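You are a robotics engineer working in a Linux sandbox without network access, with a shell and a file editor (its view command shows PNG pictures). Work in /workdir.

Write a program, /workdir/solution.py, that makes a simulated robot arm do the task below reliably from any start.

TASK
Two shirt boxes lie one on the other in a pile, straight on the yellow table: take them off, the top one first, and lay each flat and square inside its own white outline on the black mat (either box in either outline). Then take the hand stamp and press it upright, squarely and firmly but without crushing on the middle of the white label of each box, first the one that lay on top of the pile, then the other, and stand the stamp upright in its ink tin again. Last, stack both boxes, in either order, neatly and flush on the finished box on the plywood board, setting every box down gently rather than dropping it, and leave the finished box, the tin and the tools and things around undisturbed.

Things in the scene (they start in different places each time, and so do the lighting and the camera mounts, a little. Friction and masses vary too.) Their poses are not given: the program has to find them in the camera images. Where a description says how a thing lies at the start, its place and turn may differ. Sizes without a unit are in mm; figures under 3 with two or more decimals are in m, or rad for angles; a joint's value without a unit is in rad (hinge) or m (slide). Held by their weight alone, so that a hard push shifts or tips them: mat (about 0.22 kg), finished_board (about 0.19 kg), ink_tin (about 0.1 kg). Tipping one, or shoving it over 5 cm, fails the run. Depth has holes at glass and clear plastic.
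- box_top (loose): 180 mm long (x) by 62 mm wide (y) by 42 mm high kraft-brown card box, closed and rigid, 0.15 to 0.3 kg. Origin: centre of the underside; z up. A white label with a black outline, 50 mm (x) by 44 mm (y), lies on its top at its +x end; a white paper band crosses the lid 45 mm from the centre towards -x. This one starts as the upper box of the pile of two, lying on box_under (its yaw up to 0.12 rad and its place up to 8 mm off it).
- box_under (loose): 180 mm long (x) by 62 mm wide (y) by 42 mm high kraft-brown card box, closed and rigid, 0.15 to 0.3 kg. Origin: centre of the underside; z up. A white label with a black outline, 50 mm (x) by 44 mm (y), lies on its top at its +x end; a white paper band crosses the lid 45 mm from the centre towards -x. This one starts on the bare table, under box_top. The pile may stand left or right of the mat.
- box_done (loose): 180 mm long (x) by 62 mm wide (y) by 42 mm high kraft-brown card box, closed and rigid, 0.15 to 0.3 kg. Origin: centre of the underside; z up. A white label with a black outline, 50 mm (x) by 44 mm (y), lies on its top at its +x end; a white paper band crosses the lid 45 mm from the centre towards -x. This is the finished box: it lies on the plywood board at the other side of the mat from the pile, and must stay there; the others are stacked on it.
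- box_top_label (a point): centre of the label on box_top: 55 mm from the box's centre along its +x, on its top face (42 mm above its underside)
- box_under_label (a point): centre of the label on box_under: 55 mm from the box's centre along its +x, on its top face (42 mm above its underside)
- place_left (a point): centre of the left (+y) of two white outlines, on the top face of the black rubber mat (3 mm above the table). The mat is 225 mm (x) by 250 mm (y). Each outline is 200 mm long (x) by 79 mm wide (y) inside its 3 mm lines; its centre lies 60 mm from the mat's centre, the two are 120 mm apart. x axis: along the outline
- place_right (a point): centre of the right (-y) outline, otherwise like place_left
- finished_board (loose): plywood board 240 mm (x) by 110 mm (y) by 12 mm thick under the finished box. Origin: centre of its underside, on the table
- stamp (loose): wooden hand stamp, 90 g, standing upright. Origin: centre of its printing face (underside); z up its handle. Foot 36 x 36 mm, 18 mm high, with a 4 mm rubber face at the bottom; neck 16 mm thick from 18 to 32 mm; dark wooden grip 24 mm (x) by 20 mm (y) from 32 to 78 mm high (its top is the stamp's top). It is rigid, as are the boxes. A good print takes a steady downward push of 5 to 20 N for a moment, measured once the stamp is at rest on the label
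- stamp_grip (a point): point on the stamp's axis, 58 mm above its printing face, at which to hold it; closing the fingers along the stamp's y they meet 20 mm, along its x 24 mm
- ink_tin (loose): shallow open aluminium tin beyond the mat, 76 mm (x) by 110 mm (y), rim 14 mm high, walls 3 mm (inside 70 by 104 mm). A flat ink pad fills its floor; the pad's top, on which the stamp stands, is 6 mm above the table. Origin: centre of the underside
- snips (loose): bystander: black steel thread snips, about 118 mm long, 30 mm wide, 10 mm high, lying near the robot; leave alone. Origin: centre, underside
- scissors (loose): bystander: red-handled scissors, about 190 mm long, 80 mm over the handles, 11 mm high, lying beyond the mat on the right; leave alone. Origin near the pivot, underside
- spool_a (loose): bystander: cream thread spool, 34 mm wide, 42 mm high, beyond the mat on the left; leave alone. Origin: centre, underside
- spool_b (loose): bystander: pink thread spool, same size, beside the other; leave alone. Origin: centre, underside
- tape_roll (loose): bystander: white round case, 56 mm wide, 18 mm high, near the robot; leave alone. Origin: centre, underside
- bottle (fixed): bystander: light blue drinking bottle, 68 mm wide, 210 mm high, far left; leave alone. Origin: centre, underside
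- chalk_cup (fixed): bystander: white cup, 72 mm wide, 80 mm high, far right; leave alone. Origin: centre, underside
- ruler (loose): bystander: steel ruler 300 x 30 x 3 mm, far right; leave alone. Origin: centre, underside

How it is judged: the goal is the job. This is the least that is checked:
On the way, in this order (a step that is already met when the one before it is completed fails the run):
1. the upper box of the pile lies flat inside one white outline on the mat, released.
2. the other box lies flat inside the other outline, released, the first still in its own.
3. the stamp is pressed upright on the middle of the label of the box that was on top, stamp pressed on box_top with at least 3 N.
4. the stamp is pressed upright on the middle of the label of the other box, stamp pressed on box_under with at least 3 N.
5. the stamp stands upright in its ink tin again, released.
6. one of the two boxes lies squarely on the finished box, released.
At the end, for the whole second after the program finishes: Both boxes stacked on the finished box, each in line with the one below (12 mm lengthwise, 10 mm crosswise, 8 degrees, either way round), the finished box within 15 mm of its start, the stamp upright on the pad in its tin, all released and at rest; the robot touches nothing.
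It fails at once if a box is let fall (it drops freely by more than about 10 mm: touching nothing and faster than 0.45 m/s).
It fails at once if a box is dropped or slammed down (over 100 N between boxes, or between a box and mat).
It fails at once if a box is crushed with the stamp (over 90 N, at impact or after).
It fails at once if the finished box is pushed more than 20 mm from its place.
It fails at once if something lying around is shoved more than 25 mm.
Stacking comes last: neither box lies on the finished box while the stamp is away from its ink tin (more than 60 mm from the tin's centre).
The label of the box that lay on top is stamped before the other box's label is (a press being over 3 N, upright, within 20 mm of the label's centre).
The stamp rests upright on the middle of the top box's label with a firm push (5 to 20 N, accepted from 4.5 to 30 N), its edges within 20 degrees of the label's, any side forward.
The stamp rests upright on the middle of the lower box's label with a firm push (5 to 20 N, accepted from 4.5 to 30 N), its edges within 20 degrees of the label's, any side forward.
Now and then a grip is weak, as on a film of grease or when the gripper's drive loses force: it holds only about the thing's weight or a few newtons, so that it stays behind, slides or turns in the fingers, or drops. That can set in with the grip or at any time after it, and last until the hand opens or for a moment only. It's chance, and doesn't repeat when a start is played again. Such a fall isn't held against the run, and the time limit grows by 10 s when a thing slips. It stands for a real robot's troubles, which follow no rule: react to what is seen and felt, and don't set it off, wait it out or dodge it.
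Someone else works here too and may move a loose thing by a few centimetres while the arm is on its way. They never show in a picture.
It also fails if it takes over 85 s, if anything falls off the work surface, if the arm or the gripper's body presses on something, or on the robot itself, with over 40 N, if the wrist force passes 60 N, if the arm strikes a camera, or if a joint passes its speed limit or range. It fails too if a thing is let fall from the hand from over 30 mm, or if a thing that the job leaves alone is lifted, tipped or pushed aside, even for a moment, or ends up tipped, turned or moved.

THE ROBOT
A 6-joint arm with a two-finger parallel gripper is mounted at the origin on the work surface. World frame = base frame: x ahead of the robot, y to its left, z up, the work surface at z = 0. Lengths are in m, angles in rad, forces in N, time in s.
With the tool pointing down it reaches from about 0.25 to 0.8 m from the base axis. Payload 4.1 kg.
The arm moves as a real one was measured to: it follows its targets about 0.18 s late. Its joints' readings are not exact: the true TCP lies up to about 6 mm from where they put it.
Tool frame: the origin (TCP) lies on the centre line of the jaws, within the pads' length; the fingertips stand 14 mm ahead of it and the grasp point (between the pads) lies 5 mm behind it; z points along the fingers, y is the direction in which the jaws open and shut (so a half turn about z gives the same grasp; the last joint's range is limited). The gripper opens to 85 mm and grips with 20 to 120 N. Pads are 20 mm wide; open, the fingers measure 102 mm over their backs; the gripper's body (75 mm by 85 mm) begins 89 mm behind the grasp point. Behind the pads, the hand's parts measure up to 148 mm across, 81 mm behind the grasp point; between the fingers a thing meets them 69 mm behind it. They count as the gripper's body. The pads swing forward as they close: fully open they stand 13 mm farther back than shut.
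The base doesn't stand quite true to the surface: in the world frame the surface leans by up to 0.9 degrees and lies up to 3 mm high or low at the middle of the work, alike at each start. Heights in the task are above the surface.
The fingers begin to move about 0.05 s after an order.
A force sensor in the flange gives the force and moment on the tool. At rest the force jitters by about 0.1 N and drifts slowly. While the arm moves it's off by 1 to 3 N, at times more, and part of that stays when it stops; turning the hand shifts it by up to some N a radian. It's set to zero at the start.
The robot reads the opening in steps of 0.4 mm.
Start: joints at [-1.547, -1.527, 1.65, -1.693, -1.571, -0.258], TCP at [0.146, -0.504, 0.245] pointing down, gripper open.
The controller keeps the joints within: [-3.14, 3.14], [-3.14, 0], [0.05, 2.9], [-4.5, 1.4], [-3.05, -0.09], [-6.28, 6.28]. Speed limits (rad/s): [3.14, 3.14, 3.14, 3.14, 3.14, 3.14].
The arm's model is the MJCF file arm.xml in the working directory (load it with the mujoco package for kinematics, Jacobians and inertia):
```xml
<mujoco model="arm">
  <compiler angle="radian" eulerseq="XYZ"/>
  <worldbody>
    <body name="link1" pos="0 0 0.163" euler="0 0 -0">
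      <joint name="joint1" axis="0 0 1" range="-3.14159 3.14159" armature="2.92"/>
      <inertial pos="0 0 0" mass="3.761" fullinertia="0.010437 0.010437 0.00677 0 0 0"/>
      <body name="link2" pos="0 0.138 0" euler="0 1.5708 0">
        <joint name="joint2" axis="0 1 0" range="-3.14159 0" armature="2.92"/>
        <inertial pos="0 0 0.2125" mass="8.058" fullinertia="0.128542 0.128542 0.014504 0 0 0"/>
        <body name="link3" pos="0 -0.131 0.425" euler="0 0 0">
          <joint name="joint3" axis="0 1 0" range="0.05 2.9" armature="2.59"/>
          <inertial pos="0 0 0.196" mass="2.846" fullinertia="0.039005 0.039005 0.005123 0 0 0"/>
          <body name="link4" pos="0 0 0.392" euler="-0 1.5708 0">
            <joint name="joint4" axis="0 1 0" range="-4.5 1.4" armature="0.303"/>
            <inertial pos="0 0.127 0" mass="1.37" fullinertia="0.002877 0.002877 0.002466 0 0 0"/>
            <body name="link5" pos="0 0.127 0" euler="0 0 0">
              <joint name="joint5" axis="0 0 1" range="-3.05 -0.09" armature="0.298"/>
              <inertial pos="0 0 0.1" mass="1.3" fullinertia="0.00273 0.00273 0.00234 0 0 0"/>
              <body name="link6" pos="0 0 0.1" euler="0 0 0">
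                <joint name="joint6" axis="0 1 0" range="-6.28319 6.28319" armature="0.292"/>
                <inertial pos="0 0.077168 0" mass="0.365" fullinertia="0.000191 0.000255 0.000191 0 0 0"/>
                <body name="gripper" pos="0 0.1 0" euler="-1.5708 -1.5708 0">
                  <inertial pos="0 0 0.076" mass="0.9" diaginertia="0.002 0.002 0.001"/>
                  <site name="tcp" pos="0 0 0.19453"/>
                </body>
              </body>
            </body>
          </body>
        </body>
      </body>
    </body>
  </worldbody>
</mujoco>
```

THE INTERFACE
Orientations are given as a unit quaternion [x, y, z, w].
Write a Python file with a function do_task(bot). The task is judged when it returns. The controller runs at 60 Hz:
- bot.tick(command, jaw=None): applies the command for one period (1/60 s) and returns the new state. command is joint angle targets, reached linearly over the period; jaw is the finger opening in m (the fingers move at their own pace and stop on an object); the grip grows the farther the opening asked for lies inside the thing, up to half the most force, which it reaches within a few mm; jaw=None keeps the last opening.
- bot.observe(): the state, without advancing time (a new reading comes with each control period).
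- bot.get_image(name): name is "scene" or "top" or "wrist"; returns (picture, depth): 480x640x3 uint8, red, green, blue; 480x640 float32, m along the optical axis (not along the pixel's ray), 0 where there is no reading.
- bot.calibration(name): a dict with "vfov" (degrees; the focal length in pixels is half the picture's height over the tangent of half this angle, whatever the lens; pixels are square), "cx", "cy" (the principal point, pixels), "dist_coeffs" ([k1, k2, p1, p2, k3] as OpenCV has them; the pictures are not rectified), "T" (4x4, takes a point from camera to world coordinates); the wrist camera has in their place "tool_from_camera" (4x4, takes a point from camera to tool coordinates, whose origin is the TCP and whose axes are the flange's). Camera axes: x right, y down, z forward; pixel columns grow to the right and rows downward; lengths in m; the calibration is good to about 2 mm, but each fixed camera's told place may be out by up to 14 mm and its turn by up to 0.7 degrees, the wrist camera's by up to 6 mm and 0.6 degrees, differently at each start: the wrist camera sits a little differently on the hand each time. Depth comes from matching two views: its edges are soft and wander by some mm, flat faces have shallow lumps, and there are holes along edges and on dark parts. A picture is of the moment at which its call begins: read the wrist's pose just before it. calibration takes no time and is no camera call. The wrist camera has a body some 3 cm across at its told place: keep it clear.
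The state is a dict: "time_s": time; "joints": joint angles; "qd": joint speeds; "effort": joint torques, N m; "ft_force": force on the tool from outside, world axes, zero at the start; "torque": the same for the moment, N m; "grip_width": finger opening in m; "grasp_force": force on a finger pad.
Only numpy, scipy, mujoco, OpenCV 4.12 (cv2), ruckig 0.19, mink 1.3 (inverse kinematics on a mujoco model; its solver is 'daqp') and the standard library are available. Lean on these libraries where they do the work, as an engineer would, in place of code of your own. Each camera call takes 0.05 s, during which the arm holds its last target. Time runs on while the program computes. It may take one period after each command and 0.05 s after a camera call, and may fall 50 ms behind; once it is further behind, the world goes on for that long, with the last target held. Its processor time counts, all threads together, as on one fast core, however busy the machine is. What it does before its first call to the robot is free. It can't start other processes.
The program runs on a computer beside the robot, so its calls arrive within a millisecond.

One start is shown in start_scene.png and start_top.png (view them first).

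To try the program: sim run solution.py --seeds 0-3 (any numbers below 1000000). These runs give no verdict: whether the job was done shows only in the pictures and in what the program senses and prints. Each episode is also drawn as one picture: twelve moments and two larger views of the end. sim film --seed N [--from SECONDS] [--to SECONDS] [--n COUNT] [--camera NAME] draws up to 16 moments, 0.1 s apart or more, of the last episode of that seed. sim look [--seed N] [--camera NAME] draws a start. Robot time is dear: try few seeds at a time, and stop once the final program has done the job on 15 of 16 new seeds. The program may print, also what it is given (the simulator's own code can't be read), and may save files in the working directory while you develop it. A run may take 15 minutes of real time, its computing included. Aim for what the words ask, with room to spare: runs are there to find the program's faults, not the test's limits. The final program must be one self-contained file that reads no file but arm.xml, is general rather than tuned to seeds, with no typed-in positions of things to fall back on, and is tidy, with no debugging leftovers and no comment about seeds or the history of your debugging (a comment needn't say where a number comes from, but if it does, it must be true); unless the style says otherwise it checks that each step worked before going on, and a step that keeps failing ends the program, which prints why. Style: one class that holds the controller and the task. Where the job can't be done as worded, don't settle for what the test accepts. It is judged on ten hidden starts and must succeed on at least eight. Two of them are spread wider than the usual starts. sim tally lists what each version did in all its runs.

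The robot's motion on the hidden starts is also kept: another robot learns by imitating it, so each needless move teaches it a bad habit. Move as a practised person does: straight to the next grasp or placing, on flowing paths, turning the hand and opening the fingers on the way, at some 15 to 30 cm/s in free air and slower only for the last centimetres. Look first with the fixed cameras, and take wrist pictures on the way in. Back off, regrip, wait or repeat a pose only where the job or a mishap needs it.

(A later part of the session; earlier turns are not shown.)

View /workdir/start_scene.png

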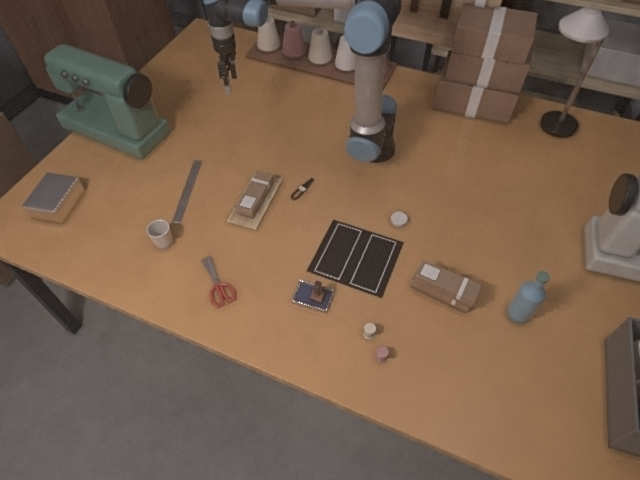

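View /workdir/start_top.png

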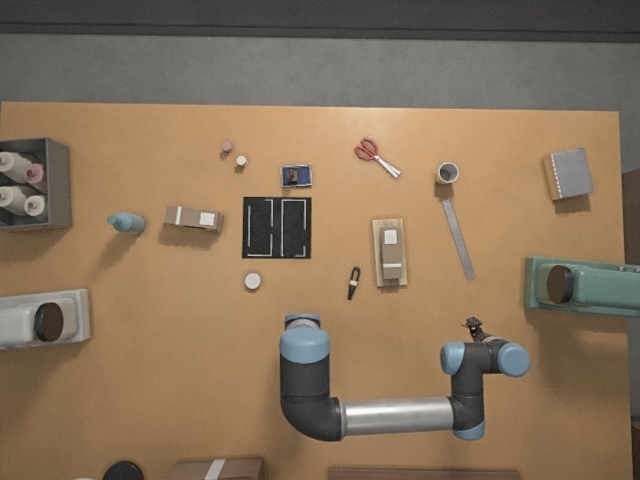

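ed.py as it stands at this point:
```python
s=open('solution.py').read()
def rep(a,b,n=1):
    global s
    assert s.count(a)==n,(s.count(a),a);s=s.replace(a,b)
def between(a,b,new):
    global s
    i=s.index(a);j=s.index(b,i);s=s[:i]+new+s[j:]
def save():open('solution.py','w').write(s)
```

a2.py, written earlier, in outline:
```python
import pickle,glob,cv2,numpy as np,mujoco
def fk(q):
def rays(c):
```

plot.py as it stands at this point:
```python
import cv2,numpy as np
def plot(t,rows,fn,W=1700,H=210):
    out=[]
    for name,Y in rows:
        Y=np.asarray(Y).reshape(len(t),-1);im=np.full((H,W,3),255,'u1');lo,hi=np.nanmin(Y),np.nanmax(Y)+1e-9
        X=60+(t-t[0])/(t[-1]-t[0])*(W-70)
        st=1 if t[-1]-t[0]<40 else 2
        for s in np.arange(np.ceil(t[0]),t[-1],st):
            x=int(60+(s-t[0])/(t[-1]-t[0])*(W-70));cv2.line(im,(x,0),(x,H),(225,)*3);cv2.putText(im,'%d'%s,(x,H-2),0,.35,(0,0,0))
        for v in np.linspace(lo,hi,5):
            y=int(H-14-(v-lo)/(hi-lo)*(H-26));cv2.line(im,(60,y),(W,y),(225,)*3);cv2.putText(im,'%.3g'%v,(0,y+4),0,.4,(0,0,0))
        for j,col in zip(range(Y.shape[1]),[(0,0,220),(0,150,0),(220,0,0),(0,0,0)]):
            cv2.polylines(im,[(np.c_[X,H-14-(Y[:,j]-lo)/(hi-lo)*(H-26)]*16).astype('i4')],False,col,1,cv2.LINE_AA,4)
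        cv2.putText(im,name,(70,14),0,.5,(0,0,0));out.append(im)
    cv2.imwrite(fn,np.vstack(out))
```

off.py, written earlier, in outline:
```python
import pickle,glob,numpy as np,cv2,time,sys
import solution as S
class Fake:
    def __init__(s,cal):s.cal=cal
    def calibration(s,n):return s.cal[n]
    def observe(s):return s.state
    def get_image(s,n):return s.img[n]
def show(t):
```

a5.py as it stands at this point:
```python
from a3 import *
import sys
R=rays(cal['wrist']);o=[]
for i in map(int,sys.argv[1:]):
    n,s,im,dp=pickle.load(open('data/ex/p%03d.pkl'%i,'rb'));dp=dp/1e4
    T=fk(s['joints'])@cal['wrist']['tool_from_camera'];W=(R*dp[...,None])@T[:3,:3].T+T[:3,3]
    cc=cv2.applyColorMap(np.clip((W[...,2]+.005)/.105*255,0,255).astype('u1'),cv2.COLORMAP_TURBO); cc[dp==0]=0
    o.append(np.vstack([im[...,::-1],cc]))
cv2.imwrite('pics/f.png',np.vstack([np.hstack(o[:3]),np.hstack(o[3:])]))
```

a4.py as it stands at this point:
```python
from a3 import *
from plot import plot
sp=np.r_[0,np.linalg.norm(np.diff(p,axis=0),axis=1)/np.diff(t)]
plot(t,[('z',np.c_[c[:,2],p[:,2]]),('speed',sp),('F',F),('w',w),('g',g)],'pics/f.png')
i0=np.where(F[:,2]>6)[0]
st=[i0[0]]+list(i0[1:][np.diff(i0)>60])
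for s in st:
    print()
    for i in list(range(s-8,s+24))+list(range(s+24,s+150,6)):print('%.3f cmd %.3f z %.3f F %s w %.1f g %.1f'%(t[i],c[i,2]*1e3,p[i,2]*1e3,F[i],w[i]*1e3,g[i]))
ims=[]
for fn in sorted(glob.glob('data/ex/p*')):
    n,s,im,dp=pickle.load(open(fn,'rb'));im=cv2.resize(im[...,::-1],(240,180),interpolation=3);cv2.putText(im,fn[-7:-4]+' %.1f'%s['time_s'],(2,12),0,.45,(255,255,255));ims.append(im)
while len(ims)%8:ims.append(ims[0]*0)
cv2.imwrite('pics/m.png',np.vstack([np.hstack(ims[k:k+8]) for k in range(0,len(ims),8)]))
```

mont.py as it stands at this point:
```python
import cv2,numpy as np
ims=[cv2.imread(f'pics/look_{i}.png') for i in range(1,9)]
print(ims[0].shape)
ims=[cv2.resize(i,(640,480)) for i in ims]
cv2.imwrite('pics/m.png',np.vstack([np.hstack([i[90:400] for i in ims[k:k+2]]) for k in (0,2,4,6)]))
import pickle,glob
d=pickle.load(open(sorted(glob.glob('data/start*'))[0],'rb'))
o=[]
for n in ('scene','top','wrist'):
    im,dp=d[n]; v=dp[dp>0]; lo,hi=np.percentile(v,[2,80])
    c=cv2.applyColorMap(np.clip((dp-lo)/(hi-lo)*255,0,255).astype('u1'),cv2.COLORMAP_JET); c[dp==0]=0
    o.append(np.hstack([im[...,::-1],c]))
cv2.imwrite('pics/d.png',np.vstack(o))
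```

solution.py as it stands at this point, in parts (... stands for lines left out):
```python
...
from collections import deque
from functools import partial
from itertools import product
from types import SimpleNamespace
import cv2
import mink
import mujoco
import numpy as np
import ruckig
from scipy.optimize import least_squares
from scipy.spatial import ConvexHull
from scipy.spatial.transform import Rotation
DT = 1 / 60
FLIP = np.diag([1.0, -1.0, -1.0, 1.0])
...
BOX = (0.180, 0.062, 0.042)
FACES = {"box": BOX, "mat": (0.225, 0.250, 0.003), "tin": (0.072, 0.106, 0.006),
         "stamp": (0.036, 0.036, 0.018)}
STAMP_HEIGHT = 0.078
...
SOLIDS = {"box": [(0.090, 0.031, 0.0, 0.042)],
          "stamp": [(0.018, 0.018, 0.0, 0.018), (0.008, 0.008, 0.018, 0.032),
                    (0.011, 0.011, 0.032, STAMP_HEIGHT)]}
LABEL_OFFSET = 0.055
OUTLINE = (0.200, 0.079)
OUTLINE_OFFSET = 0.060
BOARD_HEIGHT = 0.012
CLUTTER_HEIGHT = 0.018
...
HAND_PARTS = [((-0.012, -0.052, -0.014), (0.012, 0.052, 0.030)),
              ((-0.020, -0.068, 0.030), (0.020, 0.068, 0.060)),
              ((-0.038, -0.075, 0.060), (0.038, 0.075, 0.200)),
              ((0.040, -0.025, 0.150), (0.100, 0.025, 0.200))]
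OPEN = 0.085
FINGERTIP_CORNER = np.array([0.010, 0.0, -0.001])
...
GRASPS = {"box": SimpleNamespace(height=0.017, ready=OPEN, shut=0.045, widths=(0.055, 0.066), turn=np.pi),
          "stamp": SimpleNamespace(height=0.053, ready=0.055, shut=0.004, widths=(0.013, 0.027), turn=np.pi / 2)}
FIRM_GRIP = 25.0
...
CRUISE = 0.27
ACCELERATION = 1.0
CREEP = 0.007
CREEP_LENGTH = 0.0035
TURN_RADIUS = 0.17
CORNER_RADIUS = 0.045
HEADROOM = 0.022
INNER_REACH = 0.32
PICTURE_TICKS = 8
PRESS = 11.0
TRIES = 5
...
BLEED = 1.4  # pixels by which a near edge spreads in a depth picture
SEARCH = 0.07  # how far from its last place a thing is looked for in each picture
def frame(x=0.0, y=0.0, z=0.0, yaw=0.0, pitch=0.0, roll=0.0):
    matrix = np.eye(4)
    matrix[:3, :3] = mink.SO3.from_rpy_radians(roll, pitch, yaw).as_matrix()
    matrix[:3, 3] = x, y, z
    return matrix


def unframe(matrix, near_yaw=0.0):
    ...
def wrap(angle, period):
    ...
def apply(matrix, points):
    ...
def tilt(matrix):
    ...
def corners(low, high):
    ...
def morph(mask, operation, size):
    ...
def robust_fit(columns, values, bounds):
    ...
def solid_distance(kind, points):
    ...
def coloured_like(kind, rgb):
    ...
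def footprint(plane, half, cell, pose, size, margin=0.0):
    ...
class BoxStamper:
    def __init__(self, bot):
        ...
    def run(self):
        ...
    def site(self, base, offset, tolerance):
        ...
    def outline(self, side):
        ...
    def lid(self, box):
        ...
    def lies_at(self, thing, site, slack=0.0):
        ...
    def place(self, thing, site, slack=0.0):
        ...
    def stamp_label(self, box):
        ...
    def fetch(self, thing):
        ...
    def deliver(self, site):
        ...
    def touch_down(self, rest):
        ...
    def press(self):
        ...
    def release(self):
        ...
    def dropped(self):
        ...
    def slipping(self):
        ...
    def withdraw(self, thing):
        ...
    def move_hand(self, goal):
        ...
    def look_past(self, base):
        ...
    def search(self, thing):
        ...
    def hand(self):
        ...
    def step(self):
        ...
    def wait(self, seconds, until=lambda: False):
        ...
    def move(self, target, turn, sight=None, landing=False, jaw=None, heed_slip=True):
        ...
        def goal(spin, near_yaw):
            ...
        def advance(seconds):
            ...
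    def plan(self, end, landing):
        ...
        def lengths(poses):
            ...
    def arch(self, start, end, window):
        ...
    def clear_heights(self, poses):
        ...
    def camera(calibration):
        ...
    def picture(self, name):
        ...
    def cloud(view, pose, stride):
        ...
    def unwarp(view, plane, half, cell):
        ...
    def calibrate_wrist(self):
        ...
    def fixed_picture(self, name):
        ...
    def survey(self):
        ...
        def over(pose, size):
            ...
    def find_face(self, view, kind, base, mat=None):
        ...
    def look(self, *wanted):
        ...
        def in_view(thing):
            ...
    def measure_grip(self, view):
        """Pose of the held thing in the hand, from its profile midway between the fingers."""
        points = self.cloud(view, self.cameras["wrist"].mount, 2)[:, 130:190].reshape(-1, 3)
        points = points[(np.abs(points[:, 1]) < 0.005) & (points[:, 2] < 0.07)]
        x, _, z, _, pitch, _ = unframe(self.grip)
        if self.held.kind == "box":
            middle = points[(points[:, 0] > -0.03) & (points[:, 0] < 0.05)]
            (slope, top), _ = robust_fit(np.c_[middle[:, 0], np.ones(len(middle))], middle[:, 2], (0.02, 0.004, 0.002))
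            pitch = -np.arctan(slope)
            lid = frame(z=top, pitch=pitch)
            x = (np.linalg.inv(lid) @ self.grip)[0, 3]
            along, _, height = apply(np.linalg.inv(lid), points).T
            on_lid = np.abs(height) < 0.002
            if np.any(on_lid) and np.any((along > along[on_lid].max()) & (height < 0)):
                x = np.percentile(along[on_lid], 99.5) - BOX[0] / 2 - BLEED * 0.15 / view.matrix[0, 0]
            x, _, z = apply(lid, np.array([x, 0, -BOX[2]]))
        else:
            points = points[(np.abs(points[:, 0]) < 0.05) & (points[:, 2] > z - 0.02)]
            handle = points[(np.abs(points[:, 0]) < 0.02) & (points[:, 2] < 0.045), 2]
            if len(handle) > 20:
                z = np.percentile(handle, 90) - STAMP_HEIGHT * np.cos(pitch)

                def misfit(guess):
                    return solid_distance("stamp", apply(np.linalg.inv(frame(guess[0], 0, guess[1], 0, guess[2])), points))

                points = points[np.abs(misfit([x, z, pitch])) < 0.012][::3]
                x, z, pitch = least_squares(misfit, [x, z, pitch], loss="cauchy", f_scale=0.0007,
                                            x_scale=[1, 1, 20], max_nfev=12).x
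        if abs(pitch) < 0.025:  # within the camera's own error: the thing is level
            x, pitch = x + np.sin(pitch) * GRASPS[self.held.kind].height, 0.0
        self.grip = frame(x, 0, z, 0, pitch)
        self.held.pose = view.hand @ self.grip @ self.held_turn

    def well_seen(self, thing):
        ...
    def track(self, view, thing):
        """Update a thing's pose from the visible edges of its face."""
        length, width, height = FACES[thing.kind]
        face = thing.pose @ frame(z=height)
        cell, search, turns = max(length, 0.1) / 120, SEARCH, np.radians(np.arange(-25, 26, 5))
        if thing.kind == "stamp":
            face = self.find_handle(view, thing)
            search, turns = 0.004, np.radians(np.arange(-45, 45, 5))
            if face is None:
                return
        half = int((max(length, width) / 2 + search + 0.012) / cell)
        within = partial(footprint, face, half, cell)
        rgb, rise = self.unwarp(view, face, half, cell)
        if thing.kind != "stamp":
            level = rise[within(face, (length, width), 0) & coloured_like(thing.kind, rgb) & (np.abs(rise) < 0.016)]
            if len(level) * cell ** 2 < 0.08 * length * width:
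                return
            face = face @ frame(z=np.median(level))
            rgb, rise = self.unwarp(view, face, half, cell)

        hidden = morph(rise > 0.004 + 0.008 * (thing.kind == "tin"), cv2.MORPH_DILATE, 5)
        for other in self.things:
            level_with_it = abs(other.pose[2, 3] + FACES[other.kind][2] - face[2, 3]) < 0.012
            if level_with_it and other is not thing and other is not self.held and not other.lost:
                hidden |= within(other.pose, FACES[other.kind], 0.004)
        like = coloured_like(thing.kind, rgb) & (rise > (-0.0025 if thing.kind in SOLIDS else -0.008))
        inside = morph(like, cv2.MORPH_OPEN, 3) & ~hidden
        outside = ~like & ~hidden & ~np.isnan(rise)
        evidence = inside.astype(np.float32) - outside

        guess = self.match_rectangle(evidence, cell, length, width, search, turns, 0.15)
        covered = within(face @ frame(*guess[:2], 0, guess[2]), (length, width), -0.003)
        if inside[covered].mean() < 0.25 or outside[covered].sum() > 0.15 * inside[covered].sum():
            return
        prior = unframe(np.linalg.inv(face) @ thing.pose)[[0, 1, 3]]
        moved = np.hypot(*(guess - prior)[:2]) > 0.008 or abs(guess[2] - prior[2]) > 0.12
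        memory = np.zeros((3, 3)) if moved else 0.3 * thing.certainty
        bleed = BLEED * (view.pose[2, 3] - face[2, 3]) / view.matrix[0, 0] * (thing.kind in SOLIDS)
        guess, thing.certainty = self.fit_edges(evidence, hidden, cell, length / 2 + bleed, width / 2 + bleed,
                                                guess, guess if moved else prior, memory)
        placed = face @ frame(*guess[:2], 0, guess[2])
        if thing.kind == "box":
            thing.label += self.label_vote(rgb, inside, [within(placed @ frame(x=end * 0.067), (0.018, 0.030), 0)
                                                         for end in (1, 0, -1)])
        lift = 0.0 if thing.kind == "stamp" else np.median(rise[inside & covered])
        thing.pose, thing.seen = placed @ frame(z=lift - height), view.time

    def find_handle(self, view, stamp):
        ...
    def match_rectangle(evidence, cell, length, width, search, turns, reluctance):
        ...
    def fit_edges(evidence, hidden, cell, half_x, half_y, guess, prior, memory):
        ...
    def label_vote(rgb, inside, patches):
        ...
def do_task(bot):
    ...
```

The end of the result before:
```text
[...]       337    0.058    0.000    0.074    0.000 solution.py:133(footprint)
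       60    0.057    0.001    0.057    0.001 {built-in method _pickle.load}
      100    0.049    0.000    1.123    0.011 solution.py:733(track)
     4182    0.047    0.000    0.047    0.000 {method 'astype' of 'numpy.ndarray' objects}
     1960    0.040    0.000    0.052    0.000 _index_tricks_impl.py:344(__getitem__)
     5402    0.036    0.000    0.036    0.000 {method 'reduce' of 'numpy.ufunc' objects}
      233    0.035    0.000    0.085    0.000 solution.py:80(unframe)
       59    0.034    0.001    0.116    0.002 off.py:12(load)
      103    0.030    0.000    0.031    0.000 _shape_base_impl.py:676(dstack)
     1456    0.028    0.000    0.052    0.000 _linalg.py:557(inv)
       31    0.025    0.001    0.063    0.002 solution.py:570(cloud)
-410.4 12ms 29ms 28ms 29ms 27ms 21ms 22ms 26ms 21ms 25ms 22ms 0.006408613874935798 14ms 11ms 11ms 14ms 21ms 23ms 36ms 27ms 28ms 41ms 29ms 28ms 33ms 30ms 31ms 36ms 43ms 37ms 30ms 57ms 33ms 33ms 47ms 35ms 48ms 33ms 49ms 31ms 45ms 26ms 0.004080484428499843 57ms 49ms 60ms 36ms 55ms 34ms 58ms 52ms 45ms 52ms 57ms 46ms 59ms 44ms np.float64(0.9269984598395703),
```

```bash
cd /workdir; python - <<'E'
from ed import *
rep('''mink.SO3.from_rpy_radians(roll, pitch, yaw).as_matrix()''','''Rotation.from_euler("ZYX", [yaw, pitch, roll]).as_matrix()''')
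rep('''            face = face @ frame(z=np.median(level))
            rgb, rise = self.unwarp(view, face, half, cell)
''','''            if abs(np.median(level)) > 0.0007:
                face = face @ frame(z=np.median(level))
                rgb, rise = self.unwarp(view, face, half, cell)
''')
rep("        within = partial(footprint, face, half, cell)\n","        within = partial(footprint, face, half, cell)\n")
between('        guess = self.match_rectangle(evidence, cell, length, width, search, turns, 0.15)','        moved = ','''        guess = prior = unframe(np.linalg.inv(face) @ thing.pose)[[0, 1, 3]]
        expected = face @ frame(*prior[:2], 0, prior[2])
        covered = within(expected, (length, width), -0.003)
        around = within(expected, (length, width), 0.010) & ~within(expected, (length, width), 0.004)
        if outside[covered].sum() + inside[around].sum() >= 0.005 * inside[covered].sum():
            guess = self.match_rectangle(evidence, cell, length, width, search, turns, 0.15)
            covered = within(face @ frame(*guess[:2], 0, guess[2]), (length, width), -0.003)
        if inside[covered].mean() < 0.25 or outside[covered].sum() > 0.15 * inside[covered].sum():
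            return
''')
rep("if abs(np.median(level)) > 0.0007:\n                face = face @ frame(z=np.median(level))\n","if abs(np.median(level)) > 0.0007:\n                face = face @ frame(z=np.median(level))\n")
rep('''                points = points[np.abs(misfit([x, z, pitch])) < 0.012][::3]
                x, z, pitch = least_squares(misfit, [x, z, pitch], loss="cauchy", f_scale=0.0007,
                                            x_scale=[1, 1, 20], max_nfev=12).x''','''                points = points[np.abs(misfit([x, z, pitch])) < 0.012][::4]
                x, z, pitch = least_squares(misfit, [x, z, pitch], loss="cauchy", f_scale=0.0007,
                                            x_scale=[1, 1, 20], ftol=0.02, max_nfev=8).x''')
save()
E
python off.py | awk '{printf "%s ",$2}'; echo; python off.py | tail -18 | cut -c1-200
cat > mkdev.py <<'E'
# builds dev.py = solution.py + logging (+ optional fault file)
import sys
s=open('solution.py').read()
s+='''

import pickle as _p, os as _o, time as _t
def _show(t):
    p=unframe(t.pose);return '%s[%.1f %.1f %.1f %.1fd t%.1f]'%(t.name,*(p[:3]*1e3),np.degrees(p[3]),np.degrees(tilt(t.pose)))
class _Bot:
    def __init__(s,bot):
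        s.b=bot;s.c=None;s.n=0
        s.dir='data/run_%d_%d'%(_t.time(),_o.getpid());_o.makedirs(s.dir);print('LOG',s.dir)
        s.f=open(s.dir+'/log.pkl','wb');_p.dump({n:bot.calibration(n) for n in('top','scene','wrist')},s.f)
    def __getattr__(s,n):return getattr(s.b,n)
    def tick(s,q,jaw=None):
        jaw=_fault(s,jaw)
        r=s.b.tick(q,jaw);_p.dump(('tick',s.c.pose.copy(),jaw,r),s.f);s.f.flush();return r
    def get_image(s,n):
        st=s.b.observe();im,dp=s.b.get_image(n);s.n+=1
        with open(s.dir+'/p%03d.pkl'%s.n,'wb') as f:_p.dump((n,st,im,(dp*1e4).clip(0,65000).astype('u2')),f)
        return im,dp
def _fault(s,jaw):return jaw
class _Dev(BoxStamper):
    def say(s,*a):print('%.2f'%s.state['time_s'],*a)
    def look(s,*w):
        old={t.name:t.pose for t in s.things};g=s.grip;had={t.name:t.seen for t in s.things}
        v=super().look(*w)
        _p.dump(('look',s.bot.n,v.time,[dict(vars(t)) for t in s.things],s.grip,s.held and s.held.name),s.bot.f)
        for t in s.things:
            d=np.linalg.norm((t.pose-old[t.name])[:3,3])
            if t is not s.held and d>.006 and had[t.name]>0:s.say('JUMP %.0f mm'%(d*1e3),_show(t),'pic',s.bot.n)
        d=unframe(np.linalg.inv(g)@s.grip)
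        if s.held and (np.linalg.norm(d[:3])>.002 or abs(d[4])>.03):s.say('SLID',(d[[0,2]]*1e3).round(1),np.degrees(d[4]).round(1),'pic',s.bot.n)
        return v
    def touch_down(s,rest):
        r=super().touch_down(rest);d=unframe(np.linalg.inv(rest)@s.held.pose)
        s.say('touch',r,s.held.name,(d[:3]*1e3).round(1),'%.1f'%np.degrees(wrap(d[3],np.pi/2)),'w %.1f'%(s.state['grip_width']*1e3));return r
    def press(s):
        r=super().press();s.say('press',r,'%.1f N'%(s.state['ft_force'][2]-s.unloaded));return r
def do_task(bot):
    b=_Bot(bot);c=b.c=_Dev(b)
    try:
        c.run();c.say('DONE')
    except RuntimeError as e:c.say('stopped:',e)
    print(*[_show(t) for t in c.things])
'''
if len(sys.argv)>1:s+=open(sys.argv[1]).read()
open('dev.py','w').write(s)
E
python mkdev.py; sim run dev.py --seeds 1
```

```text
-410.4 9ms 21ms 20ms 16ms 21ms 19ms 21ms 20ms 19ms 19ms 20ms 0.00642588925192239 13ms 13ms 15ms 15ms 28ms 20ms 29ms 18ms 28ms 34ms 24ms 18ms 20ms 19ms 19ms 24ms 23ms 28ms 20ms 33ms 24ms 34ms 31ms 24ms 27ms 21ms 25ms 22ms 25ms 17ms 0.004114398611142629 35ms 28ms 23ms 21ms 26ms 29ms 34ms 29ms 27ms 30ms 48ms 33ms 47ms 31ms np.float64(0.9264957047248158), 
42 29ms upper[476.5 96.7 3.4 -3.7° c14] ink t[636.1 70.2 1.1 1.6° c80] 
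43 19ms stamp[634.8 75.3 7.3 4.7° c5] 
grip 0.004114398611142629 -0.0661172672956136
44 33ms upper[476.6 96.5 3.7 -3.7° c9] ink t[635.9 69.5 1.1 1.3° c59] (array([  4.1, -66.4,   0. ]), 'stamp[634.4 75.3 7.0 6.1° c5]')
45 32ms upper[476.4 96.2 3.3 -3.5° c18] mat[455.0 35.1 -0.7 -4.4° c5] (array([  4. , -66.3,   0. ]), 'stamp[634.1 75.4 76.5 6.1° c5]')
46 30ms upper[476.4 96.3 3.3 -3.7° c21] ink t[636.1 69.4 1.0 1.3° c59] (array([  4.1, -66.3,   0. ]), 'stamp[632.0 75.6 76.5 5.9° c5]')
47 23ms mat[454.9 35.4 -0.8 -4.8° c2] (array([  4. , -66.3,   0. ]), 'stamp[592.7 81.2 76.8 2.1° c5]')
48 34ms upper[477.9 96.2 3.0 -3.6° c20] ink t[638.0 68.3 1.3 1.3° c87] (array([  4. , -66.3,   0. ]), 'stamp[536.1 89.3 77.0 -3.2° c5]')
49 25ms mat[456.0 32.5 -0.6 -5.1° c2] (array([  4. , -66.3,   0. ]), 'stamp[523.4 91.0 76.7 -4.4° c5]')
52 33ms upper[477.7 96.1 3.1 -3.7° c23] ink t[639.1 67.9 1.5 1.3° c96] (array([  4.1, -66.3,   0. ]), 'stamp[523.3 91.0 56.7 -4.4° c5]')
53 29ms upper[477.5 96.0 3.1 -3.8° c25] mat[455.9 31.7 -0.6 -4.9° c1] (array([  4.1, -66.3,   0. ]), 'stamp[523.5 90.9 45.5 -4.4° c5]')
54 28ms ink t[638.9 67.9 1.4 1.5° c97] (array([  4. , -66.3,   0. ]), 'stamp[524.1 92.8 84.5 -3.8° c5]')
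55 28ms upper[477.3 96.4 3.2 -3.4° c25] mat[455.8 31.4 -0.9 -4.9° c12] (array([  4. , -66.3,   0. ]), 'stamp[538.4 126.3 89.3 7.3° c5]')
56 54ms finis[606.2 327.1 15.7 -17.6° c5] ink t[637.4 67.9 0.5 1.9° c53] (array([  4. , -66.3,   0. ]), 'stamp[563.6 187.1 96.9 27.1° c5]')
57 37ms upper[475.3 96.7 2.8 -3.4° c19] (array([  4.1, -66.3,   0. ]), 'stamp[589.5 250.7 104.6 47.7° c5]')
58 49ms finis[604.4 326.2 15.2 -16.3° c6] ink t[636.3 65.3 -0.5 2.8° c25] (array([  3.9, -66.4,   0. ]), 'stamp[612.2 308.7 111.4 66.3° c5]')
59 31ms finis[604.3 327.9 15.2 -17.7° c5] (array([  4. , -66.4,   0. ]), 'stamp[619.1 327.4 113.5 72.3° c5]')
[np.float64(8.301713312602843), np.float64(0.9264957047248158), np.float64(0.34033468316011517), 0.0, 0.0, 0.0]
seed 1: stopped at 6.39 s: the program stopped with an error, or used up its computing time (6.39 s, 0.14 s of it while the program computed)
  peaks (forces smoothed over 0.04 s; joint_speed as a share of its limit): {'wrist_N': 15.62, 'joint_speed': 0.53}
  printed:
    Traceback (most recent call last):
      File "/workdir/dev.py", line 920, in do_task
        c.run();c.say('DONE')
        ~~~~~^^
      File "/workdir/dev.py", line 173, in run
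        self.place(upper, self.outline(-side))
        ~~~~~~~~~~^^^^^^^^^^^^^^^^^^^^^^^^^^^^
      File "/workdir/dev.py", line 215, in place
        if attempt < TRIES and self.fetch(thing) and self.deliver(site):
                                                     ~~~~~~~~~~~~^^^^^^
      File "/workdir/dev.py", line 267, in deliver
        outcome = self.move(site.pose, turn, sight=site.base, landing=True)
      File "/workdir/dev.py", line 432, in move
        advance(2.5 * DT)
        ~~~~~~~^^^^^^^^^^
      File "/workdir/dev.py", line 418, in advance
        self.blend.calculate(shift, trajectory)
        ~~~~~~~~~~~~~~~~~~~~^^^^^^^^^^^^^^^^^^^
    ruckig.RuckigError: 
    [ruckig] error in step 2 in dof: 1 for t sync: 0.023984 input: 
    inp.current_position = [-0.001656065185245464, -0.001422483704558875, -0.0001816969409761865, -0.007230335224056868, 0, 0]
    inp.current_velocity = [-0.002659314809804494, -0.002876056062346473, -0.0002167990974986242, 0.01438027631117325, 0, 0]
    inp.current_acceleration = [0.1467246571035456, 0.239835612966318, 0, -1.19917789802737, 0, 0]
    inp.target_position = [-0.001678721524446758, -0.001445476393513487, -0.0001858871021832541, -0.007115371827257633, 0, 0]
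    inp.target_velocity = [0, 0, 0, 0, 0, 0]
    inp.target_acceleration = [0, 0, 0, 0, 0, 0]
    inp.max_velocity = [0.12, 0.12, 0.12, 0.8, 0.8, 0.8]
    inp.max_acceleration = [0.8, 0.8, 0.8, 4, 4, 4]
    inp.max_jerk = [10, 10, 10, 50, 50, 50]
    inp.max_position = [inf, inf, inf, inf, inf, inf]
    inp.min_position = [-inf, -inf, -inf, -inf, -inf, -inf]
    
    LOG data/run_1799218361_11829
    carrying the upper box: blocked
seed 1 drawn, picture: /workdir/pics/film_16_1.png
1 run
```

```bash
cd /workdir; cat > lg.py <<'E'
import pickle,glob,sys,numpy as np,cv2
import solution as S
from a2 import fk
from plot import plot
np.set_printoptions(precision=1,suppress=True,linewidth=220)
def read(d):
    f=open(d+'/log.pkl','rb');cal=pickle.load(f);T=[];K=[]
    while 1:
        try:e=pickle.load(f)
        except Exception:break
        (T if e[0]=='tick' else K).append(e)
    class R:pass
    r=R();r.cal=cal;r.looks=K;r.dir=d;r.t=np.array([e[3]['time_s'] for e in T]);r.c=np.array([e[1] for e in T]);r.jaw=np.array([e[2] for e in T])
    r.p=np.array([S.unframe(fk(e[3]['joints'])@S.FLIP,e[1][3]) for e in T])
    for a,k in(('F','ft_force'),('M','torque'),('w','grip_width'),('g','grasp_force'),('q','joints'),('qd','qd')):setattr(r,a,np.array([e[3][k] for e in T]))
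    r.v=np.r_[0,np.linalg.norm(np.diff(r.p[:,:3],axis=0),axis=1)/np.diff(r.t)]
    return r
def find(k):
    ds=sorted(glob.glob('data/run_*'))
    return ds[-1] if k=='last' else [d for d in ds if d.endswith(k)][-1]
if __name__=='__main__':
    r=read(find(sys.argv[1]));mode=sys.argv[2];a,b=(float(sys.argv[3]),float(sys.argv[4])) if len(sys.argv)>4 else(0,999)
    k=(r.t>=a)&(r.t<=b)
    if mode=='plot':plot(r.t[k],[('z',np.c_[r.c[:,2],r.p[:,2]][k]),('speed',r.v[k]),('yaw',r.p[k,3]),('F',r.F[k]),('w',r.w[k]),('g',r.g[k])],'pics/f.png',H=190)
    if mode=='ticks':
        for i in np.where(k)[0]:print('%.3f'%r.t[i],r.c[i,:3]*1e3,r.p[i,:3]*1e3,'F',r.F[i],'M',r.M[i]*100,'w %.1f g %.1f'%(r.w[i]*1e3,r.g[i]))
    if mode=='looks':
        for _,n,t,th,g,h in r.looks:
            if a<=t<=b:print(n,'%.2f'%t,*['%s[%.1f %.1f %.1f %.1f c%.0f]'%(x['name'][:5],*(S.unframe(x['pose'])[:4]*[1e3,1e3,1e3,57.3]),np.linalg.eigvalsh(x['certainty'])[0]) for x in th if x['seen']==t],h and S.unframe(g)[[0,2,4]]*[1e3,1e3,57.3] if h else '')
    if mode=='pics':
        ims=[]
        for fn in sorted(glob.glob(r.dir+'/p*')):
            n,s,im,dp=pickle.load(open(fn,'rb'))
            if a<=s['time_s']<=b:
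                im=cv2.resize(im[...,::-1],(320,240),interpolation=3);cv2.putText(im,fn[-7:-4]+' %.2f'%s['time_s'],(2,12),0,.45,(255,255,255));ims.append(im)
        ims=ims[::max(1,-(-len(ims)//24))]
        while len(ims)%6:ims.append(ims[0]*0)
        cv2.imwrite('pics/m.png',np.vstack([np.hstack(ims[k:k+6]) for k in range(0,len(ims),6)]))
E
python lg.py last ticks 2.9 4.2; python lg.py last looks
```

```text
2.908 [ 361.5 -307.2   66.9] [ 361.4 -307.    60.6] F [-1.8 -0.5 -2.3] M [ 0.7  0.2 -1.9] w 59.6 g 64.7
2.925 [ 361.5 -307.2   68.8] [ 361.4 -307.    60.9] F [-2.  -0.4 -2.3] M [ 0.4  0.2 -1.4] w 59.6 g 64.7
2.942 [ 361.8 -306.5   74.9] [ 361.4 -307.    61.2] F [-2.1 -0.5 -2.4] M [ 0.   0.8 -2.2] w 59.6 g 64.7
3.008 [ 363.8 -302.8   79.9] [ 361.3 -306.8   64.2] F [-2.2 -0.3 -2.5] M [ 1.6  2.9 -2.2] w 59.6 g 64.8
3.025 [ 365.1 -300.4   81.4] [ 361.4 -306.8   65.3] F [-1.3 -0.9 -1.7] M [ 0.7  2.2 -1.4] w 59.6 g 64.8
3.042 [ 366.5 -297.6   82.7] [ 361.5 -306.8   66.6] F [-1.7 -1.6 -2.4] M [-12.6   2.3  -1.7] w 59.6 g 64.8
3.058 [ 368.2 -294.5   83.9] [ 361.6 -306.6   67.9] F [-2.2 -2.  -2.8] M [-16.2   9.4  -2.3] w 59.6 g 64.8
3.075 [ 370.  -291.1   84.9] [ 361.8 -306.2   69.2] F [-2.5 -1.9 -2.5] M [-19.   11.   -1.8] w 59.6 g 64.8
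3.092 [ 371.9 -287.5   85.9] [ 362.2 -305.5   70.7] F [-2.6 -1.7 -3. ] M [-19.2  11.7  -1.7] w 59.6 g 64.8
3.108 [ 373.9 -283.6   87. ] [ 362.7 -304.7   72.2] F [-2.1 -2.4 -2.3] M [-20.4  11.7  -1.4] w 59.6 g 64.8
3.125 [ 379.1 -273.9   89.3] [ 363.4 -303.5   73.7] F [-2.3 -2.3 -1.5] M [-21.9  12.7  -0.9] w 59.6 g 64.8
3.192 [ 384.2 -264.1   91.5] [ 367.7 -295.7   79.5] F [-1.3 -1.3 -2.2] M [-5.1  2.5 -2.3] w 59.6 g 64.8
3.208 [ 386.3 -260.2   92.3] [ 369.1 -293.2   80.8] F [-0.4 -0.5 -2.6] M [ 7.5 -4.  -1.1] w 59.6 g 64.8
3.225 [ 388.3 -256.3   93.2] [ 370.5 -290.6   82. ] F [-1.2 -1.3 -2. ] M [-11.6   5.4  -2.4] w 59.6 g 64.8
3.242 [ 390.4 -252.4   94.1] [ 372.  -288.    83.1] F [-2.4 -1.5 -2.7] M [-19.2  12.1  -3.2] w 59.6 g 64.8
3.258 [ 392.5 -248.5   94.9] [ 373.5 -285.1   84.2] F [-1.6 -1.4 -2.1] M [-14.9   8.6  -2.1] w 59.6 g 64.8
3.275 [ 394.5 -244.6   95.8] [ 375.2 -282.    85.3] F [-1.5 -1.2 -2.2] M [-11.8   6.8  -2.1] w 59.6 g 64.8
3.292 [ 396.6 -240.7   96.7] [ 376.9 -278.8   86.4] F [-1.5 -0.7 -2.3] M [-9.6  5.9 -1.1] w 59.6 g 64.8
3.308 [ 401.8 -231.    98.8] [ 378.8 -275.4   87.4] F [-2.2 -0.5 -2.1] M [-7.5  4.8 -2.6] w 59.6 g 64.8
3.375 [ 406.9 -221.2  101. ] [ 386.7 -260.7   91.4] F [-1.4 -0.3 -2. ] M [10.3 -6.7 -1.8] w 59.6 g 64.8
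3.392 [ 409.  -217.3  101.9] [ 388.7 -257.    92.4] F [-0.5  0.  -1.6] M [ 21.  -12.7  -1.9] w 59.6 g 64.8
3.408 [ 411.  -213.4  102.7] [ 390.6 -253.4   93.3] F [-0.9 -1.  -1.3] M [ 0.9  0.9 -1.1] w 59.6 g 64.8
3.425 [ 413.1 -209.5  103.6] [ 392.5 -249.9   94.2] F [-1.  -0.8 -1.8] M [-8.   6.2 -2.1] w 59.6 g 64.8
3.442 [ 415.2 -205.6  104.5] [ 394.4 -246.2   95. ] F [-1.7 -1.6 -0.6] M [-5.3  4.4 -1.7] w 59.6 g 64.8
3.458 [ 417.2 -201.7  105.3] [ 396.4 -242.5   95.9] F [-1.9 -1.2 -1.3] M [-3.6  2.6 -1.3] w 59.6 g 64.8
3.475 [ 419.3 -197.8  106.2] [ 398.4 -238.7   96.8] F [-1.3 -0.7 -1.8] M [-3.1  2.  -1.4] w 59.6 g 64.8
3.492 [ 424.4 -188.   108.3] [ 400.4 -234.9   97.7] F [-1.7 -1.3 -2.9] M [-1.6  1.9 -2.1] w 59.6 g 64.8
3.558 [ 429.6 -178.2  110.5] [ 408.9 -219.   101.3] F [-1.7 -0.1 -2.2] M [13.4 -7.9 -1.8] w 59.6 g 64.8
3.575 [ 431.7 -174.3  111.4] [ 411.  -215.1  102.2] F [-0.9  0.7 -2.1] M [ 23.4 -13.3  -1.6] w 59.6 g 64.8
3.592 [ 433.7 -170.4  112.2] [ 413.  -211.4  103.1] F [-1.6 -0.6 -2.8] M [ 2.2 -0.9 -2. ] w 59.6 g 64.8
3.608 [ 435.8 -166.5  113.1] [ 414.9 -207.7  103.9] F [-1.8 -1.1 -3. ] M [-6.3  4.6 -2. ] w 59.6 g 64.8
3.625 [ 437.8 -162.6  114. ] [ 416.9 -203.9  104.7] F [-1.5 -1.3 -3. ] M [-3.3  3.5 -1.9] w 59.6 g 64.8
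3.642 [ 439.9 -158.7  114.8] [ 418.9 -200.1  105.6] F [-1.  -1.1 -3.1] M [-2.1  2.7 -1.5] w 59.6 g 64.8
3.658 [ 442.  -154.8  115.7] [ 420.9 -196.2  106.4] F [-1.9 -0.8 -2.7] M [-0.7  1.6 -1.6] w 59.6 g 64.8
3.675 [ 447.1 -145.1  117.9] [ 423.  -192.3  107.3] F [-2.2 -0.8 -2.7] M [-0.3  0.8 -2.5] w 59.6 g 64.8
3.742 [ 452.3 -135.3  120. ] [ 431.5 -176.3  110.9] F [-0.3  0.4 -1.7] M [14.1 -6.8 -2.7] w 59.6 g 64.8
3.758 [ 454.3 -131.4  120.9] [ 433.6 -172.4  111.8] F [-0.2  1.1 -2.3] M [ 24.4 -15.4  -1.7] w 59.6 g 64.8
3.775 [ 456.4 -127.5  121.8] [ 435.6 -168.6  112.6] F [-1.3 -0.2 -1.7] M [ 1.7 -0.8 -1.7] w 59.6 g 64.8
3.792 [ 458.5 -123.6  122.6] [ 437.5 -164.9  113.5] F [-1.2 -1.  -1.8] M [-7.3  4.4 -1.8] w 59.6 g 64.8
3.808 [ 460.5 -119.7  123.5] [ 439.5 -161.1  114.3] F [-1.8 -1.2 -2. ] M [-3.8  4.2 -2.6] w 59.6 g 64.8
3.825 [ 462.6 -115.8  124.4] [ 441.5 -157.3  115.1] F [-1.5 -1.1 -2.5] M [-2.   2.6 -2.5] w 59.6 g 64.8
3.842 [ 464.7 -111.9  125.2] [ 443.6 -153.4  116. ] F [-1.9 -0.5 -2.1] M [-1.2  2.2 -1.7] w 59.6 g 64.8
3.858 [ 469.8 -102.1  127.4] [ 445.6 -149.5  116.8] F [-2.  -0.7 -2.3] M [-1.1  1.3 -2.3] w 59.6 g 64.8
3.925 [475.  -92.3 129.6] [ 454.2 -133.4  120.4] F [-1.9  0.1 -2.9] M [14.5 -7.7 -1.9] w 59.6 g 64.8
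3.942 [477.  -88.4 130.4] [ 456.3 -129.5  121.3] F [-1.6  0.4 -3.3] M [ 22.6 -13.2  -2. ] w 59.6 g 64.8
3.958 [479.1 -84.5 131.3] [ 458.2 -125.7  122.1] F [-2.4 -0.5 -3. ] M [ 3.3 -0.2 -2.1] w 59.6 g 64.8
3.975 [481.2 -80.6 132.2] [ 460.2 -122.   123. ] F [-2.8 -0.9 -3.1] M [-6.4  2.8 -1.8] w 59.6 g 64.8
3.992 [483.2 -76.7 133. ] [ 462.2 -118.2  123.8] F [-2.8 -0.8 -2.1] M [-3.4  3.  -1.2] w 59.6 g 64.8
4.008 [485.3 -72.8 133.9] [ 464.2 -114.4  124.6] F [-2.3 -0.3 -2.7] M [-1.9  3.3 -1.6] w 59.6 g 64.8
4.025 [487.3 -68.9 134.8] [ 466.2 -110.5  125.5] F [-3.  -0.6 -2.4] M [-1.4  1.  -3. ] w 59.6 g 64.8
4.042 [492.5 -59.2 136.9] [ 468.3 -106.7  126.4] F [-1.7 -0.  -2. ] M [-0.4  0.6 -1.8] w 59.6 g 64.8
4.108 [497.7 -49.4 139.1] [476.8 -90.6 129.9] F [-0.5  0.4 -1.9] M [15.4 -7.3 -1.2] w 59.6 g 64.8
4.125 [499.7 -45.5 139.9] [478.9 -86.6 130.9] F [-1.   0.3 -1.4] M [ 23.  -14.1  -1.4] w 59.6 g 64.8
4.142 [501.8 -41.6 140.8] [480.9 -82.9 131.7] F [-1.3  0.1 -1.1] M [ 2.4 -0.7 -3.3] w 59.6 g 64.8
4.158 [503.8 -37.7 141.7] [482.9 -79.2 132.5] F [-1.5 -1.1 -1.4] M [-6.   3.1 -2. ] w 59.6 g 64.8
4.175 [505.9 -33.8 142.5] [484.8 -75.4 133.4] F [-1.7 -1.1 -1.7] M [-3.1  3.9 -1.8] w 59.6 g 64.8
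4.192 [507.9 -30.  143.4] [486.8 -71.5 134.2] F [-2.2 -1.5 -2.1] M [-2.3  2.5 -1.2] w 59.6 g 64.8
3 0.38 upper[363.9 -308.5 40.7 78.2 c4] 
4 0.56 upper[364.5 -308.5 40.7 77.3 c6] 
5 0.74 upper[362.3 -308.0 40.7 78.5 c7] 
6 0.93 
7 1.11 upper[363.0 -307.9 40.6 77.5 c13] 
8 1.29 upper[363.1 -307.7 40.6 77.7 c17] 
9 1.48 upper[362.7 -306.9 40.4 78.4 c25] 
10 1.66 upper[362.0 -306.6 40.2 78.2 c25] 
11 1.84 upper[361.5 -306.6 40.2 78.2 c27] 
12 2.02 upper[361.2 -306.7 40.2 78.2 c27] 
13 2.21 upper[361.0 -306.8 40.2 78.2 c22] 
14 2.54 [  0.  -17.8   0. ]
15 2.94 [  0.1 -17.8   0. ]
16 3.12 [  0.1 -17.8   0. ]
17 3.31 [  0.1 -17.8   0. ]
18 3.49 [  0.1 -17.8   0. ]
19 3.67 lower[357.7 -307.1 -2.2 74.2 c2] [  0.1 -17.8   0. ]
20 3.86 [  0.1 -17.8   0. ]
21 4.04 [  0.1 -17.8   0. ]
22 4.22 ink t[673.7 18.9 0.3 6.7 c11] [  0.1 -17.8   0. ]
23 4.41 mat[486.7 40.5 -0.4 1.6 c10] [  0.1 -17.8   0. ]
24 4.59 mat[486.6 40.5 -0.3 1.5 c13] ink t[671.2 17.6 0.1 8.1 c50] [  0.1 -17.8   0. ]
25 4.78 stamp[672.2 27.8 6.4 11.5 c8] [  0.1 -17.8   0. ]
26 5.12 mat[486.7 41.1 -0.2 1.4 c20] ink t[670.7 17.6 0.2 7.8 c63] [  0.1 -17.8   0. ]
27 5.31 mat[486.8 41.4 -0.2 1.3 c19] [  0.1 -17.8   0. ]
28 5.49 mat[486.9 41.6 -0.3 0.9 c16] stamp[671.9 28.0 6.2 10.7 c10] [  0.1 -17.8   0. ]
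29 5.67 mat[486.6 42.0 -0.4 0.3 c13] ink t[670.9 17.1 0.2 7.2 c65] [  0.1 -17.8   0. ]
30 5.86 mat[485.1 41.1 -0.4 0.8 c16] [  0.1 -17.8   0. ]
31 6.04 mat[484.7 40.9 -0.4 0.6 c20] [  0.1 -17.8   0. ]
32 6.22 mat[484.0 39.6 -0.4 1.0 c24] [  0.7 -17.8   0. ]
```

```bash
cd /workdir; python lg.py last ticks 4.6 5.15 | cut -c1-110; cat > a8.py <<'E'
from off import *
import lg
d=lg.find(sys.argv[1]);cal=pickle.load(open(d+'/log.pkl','rb'));b=Fake(cal);fs=sorted(glob.glob(d+'/p*'))
n,b.state,im,dp=load(fs[0]);b.img={'wrist':(im,dp),'top':load(fs[1])[2:]};c=S.BoxStamper(b);c.calibrate_wrist();th=c.survey();print(*map(show,th))
im=np.zeros((900,1800,3),'u1')
for x,y,z in c.obstacles[::-1]:cv2.circle(im,(int(900-y*1e3),int(900-x*1e3)),5,tuple(int(v) for v in cv2.applyColorMap(np.uint8([[min(z/.22,1)*255]]),cv2.COLORMAP_TURBO)[0,0]),-1)
for t in th:
    L,W,_=S.FACES[t.kind];P=S.apply(t.pose,np.array([[L,W,0],[L,-W,0],[-L,-W,0],[-L,W,0]])/2);cv2.polylines(im,[np.int32(900-P[:,1::-1]*1e3)],True,(255,255,255))
r=lg.read(d);cv2.polylines(im,[np.int32(900-r.p[:,1::-1]*1e3)],False,(0,255,0))
cv2.imwrite('pics/f.png',im)
E
python a8.py last
```

View /workdir/pics/f.png

```text
4.658 [543.6  37.5 158.4] [534.1  18.9 154.2] F [-0.6 -0.3 -2. ] M [13.7 -6.  -2.4] w 59.6 g 64.8
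4.675 [544.2  38.6 158.6] [535.1  21.  154.6] F [-0.8 -0.4 -1.9] M [16.1 -7.6 -1.9] w 59.6 g 64.8
4.692 [544.7  39.6 158.8] [536.1  22.9 155.1] F [-0.9 -0.8 -2.1] M [ 9.4 -4.3 -2.1] w 59.6 g 64.8
4.708 [545.2  40.6 159. ] [537.   24.7 155.5] F [-0.8 -1.3 -2.1] M [ 6.5 -2.9 -2.2] w 59.6 g 64.8
4.725 [545.6  41.4 159.2] [537.9  26.4 155.8] F [-1.2 -0.4 -1.4] M [ 7.4 -3.3 -1.9] w 59.6 g 64.8
4.742 [546.   42.1 159.4] [538.8  28.1 156.2] F [-0.7 -0.3 -1.7] M [ 6.9 -3.3 -1. ] w 59.6 g 64.8
4.758 [546.3  42.8 159.5] [539.6  29.7 156.5] F [-1.1 -0.7 -1.5] M [ 7.6 -2.4 -1.5] w 59.6 g 64.8
4.775 [546.7  43.4 159.7] [540.4  31.2 156.8] F [-1.2 -0.3 -1.3] M [ 7.9 -3.1 -1.5] w 59.6 g 64.8
4.842 [547.1  44.3 159.9] [543.   36.3 158. ] F [-1.  -0.  -1.5] M [ 9.9 -5.2 -2.2] w 59.6 g 64.8
4.858 [547.3  44.5 159.9] [543.5  37.3 158.2] F [-1.   0.  -1.4] M [10.1 -5.  -1.1] w 59.6 g 64.8
4.875 [547.4  44.7 159.9] [544.   38.2 158.4] F [-1.1 -0.3 -1.4] M [ 7.7 -2.7 -2.3] w 59.6 g 64.8
4.892 [547.4  44.8 160. ] [544.4  39.1 158.6] F [-1.3 -0.4 -1.7] M [ 6.3 -3.7 -1.7] w 59.6 g 64.8
4.908 [547.5  44.9 160. ] [544.8  39.8 158.7] F [-1.7 -0.5 -1.9] M [ 7.  -2.9 -2.3] w 59.6 g 64.8
4.925 [547.5  45.  160. ] [545.1  40.5 158.9] F [-1.7 -0.4 -2. ] M [ 5.2 -2.2 -1.7] w 59.6 g 64.8
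4.942 [547.5  45.  160. ] [545.4  41.1 159. ] F [-1.2 -0.4 -1.7] M [ 5.9 -2.6 -2.5] w 59.6 g 64.8
4.958 [547.5  45.  160. ] [545.7  41.7 159.1] F [-1.9 -0.9 -1.9] M [ 5.5 -2.7 -1.5] w 59.6 g 64.8
4.975 [547.5  45.  160. ] [545.9  42.1 159.2] F [-1.5 -0.8 -1.6] M [ 5.8 -2.9 -1.8] w 59.6 g 64.8
4.992 [547.5  45.  160. ] [546.2  42.6 159.3] F [-1.7 -0.8 -1.6] M [ 6.4 -2.6 -1.1] w 59.6 g 64.8
5.008 [547.5  45.  160. ] [546.3  42.9 159.4] F [-1.7 -0.5 -1.7] M [ 4.3 -2.  -2. ] w 59.6 g 64.8
5.025 [547.5  45.  160. ] [546.5  43.3 159.5] F [-1.5 -0.6 -1.7] M [ 5.3 -1.2 -1. ] w 59.6 g 64.8
5.042 [547.5  45.  160. ] [546.7  43.5 159.5] F [-1.7 -0.4 -1.5] M [ 4.5 -2.2 -1.4] w 59.6 g 64.8
5.058 [547.5  45.  160. ] [546.8  43.8 159.6] F [-1.7 -0.4 -1.5] M [ 3.3 -0.8 -2.4] w 59.6 g 64.8
5.075 [547.5  45.  160. ] [546.9  44.  159.6] F [-1.7 -0.4 -1.8] M [ 3.8 -0.1 -2.4] w 59.6 g 64.8
5.092 [547.5  45.  160. ] [547.   44.1 159.6] F [-1.7 -0.6 -1.6] M [ 4.  -1.2 -2.5] w 59.6 g 64.8
5.108 [547.5  45.  160. ] [547.   44.3 159.7] F [-1.4 -0.6 -1.6] M [ 2.1 -0.6 -1.7] w 59.6 g 64.8
5.125 [547.5  45.  160. ] [547.1  44.4 159.7] F [-1.4 -0.6 -1.4] M [ 1.7 -0.5 -1.3] w 59.6 g 64.8
upper[347.3 -285.0 42.0 80.1° c0] lower[347.3 -285.0 0.0 80.1° c0] finis[571.0 276.2 12.0 -25.1° c0] mat[469.2 61.3 0.0 4.0° c0] ink t[654.5 40.3 0.0 8.7° c0] stamp[655.4 49.1 6.0 8.7° c0]
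```

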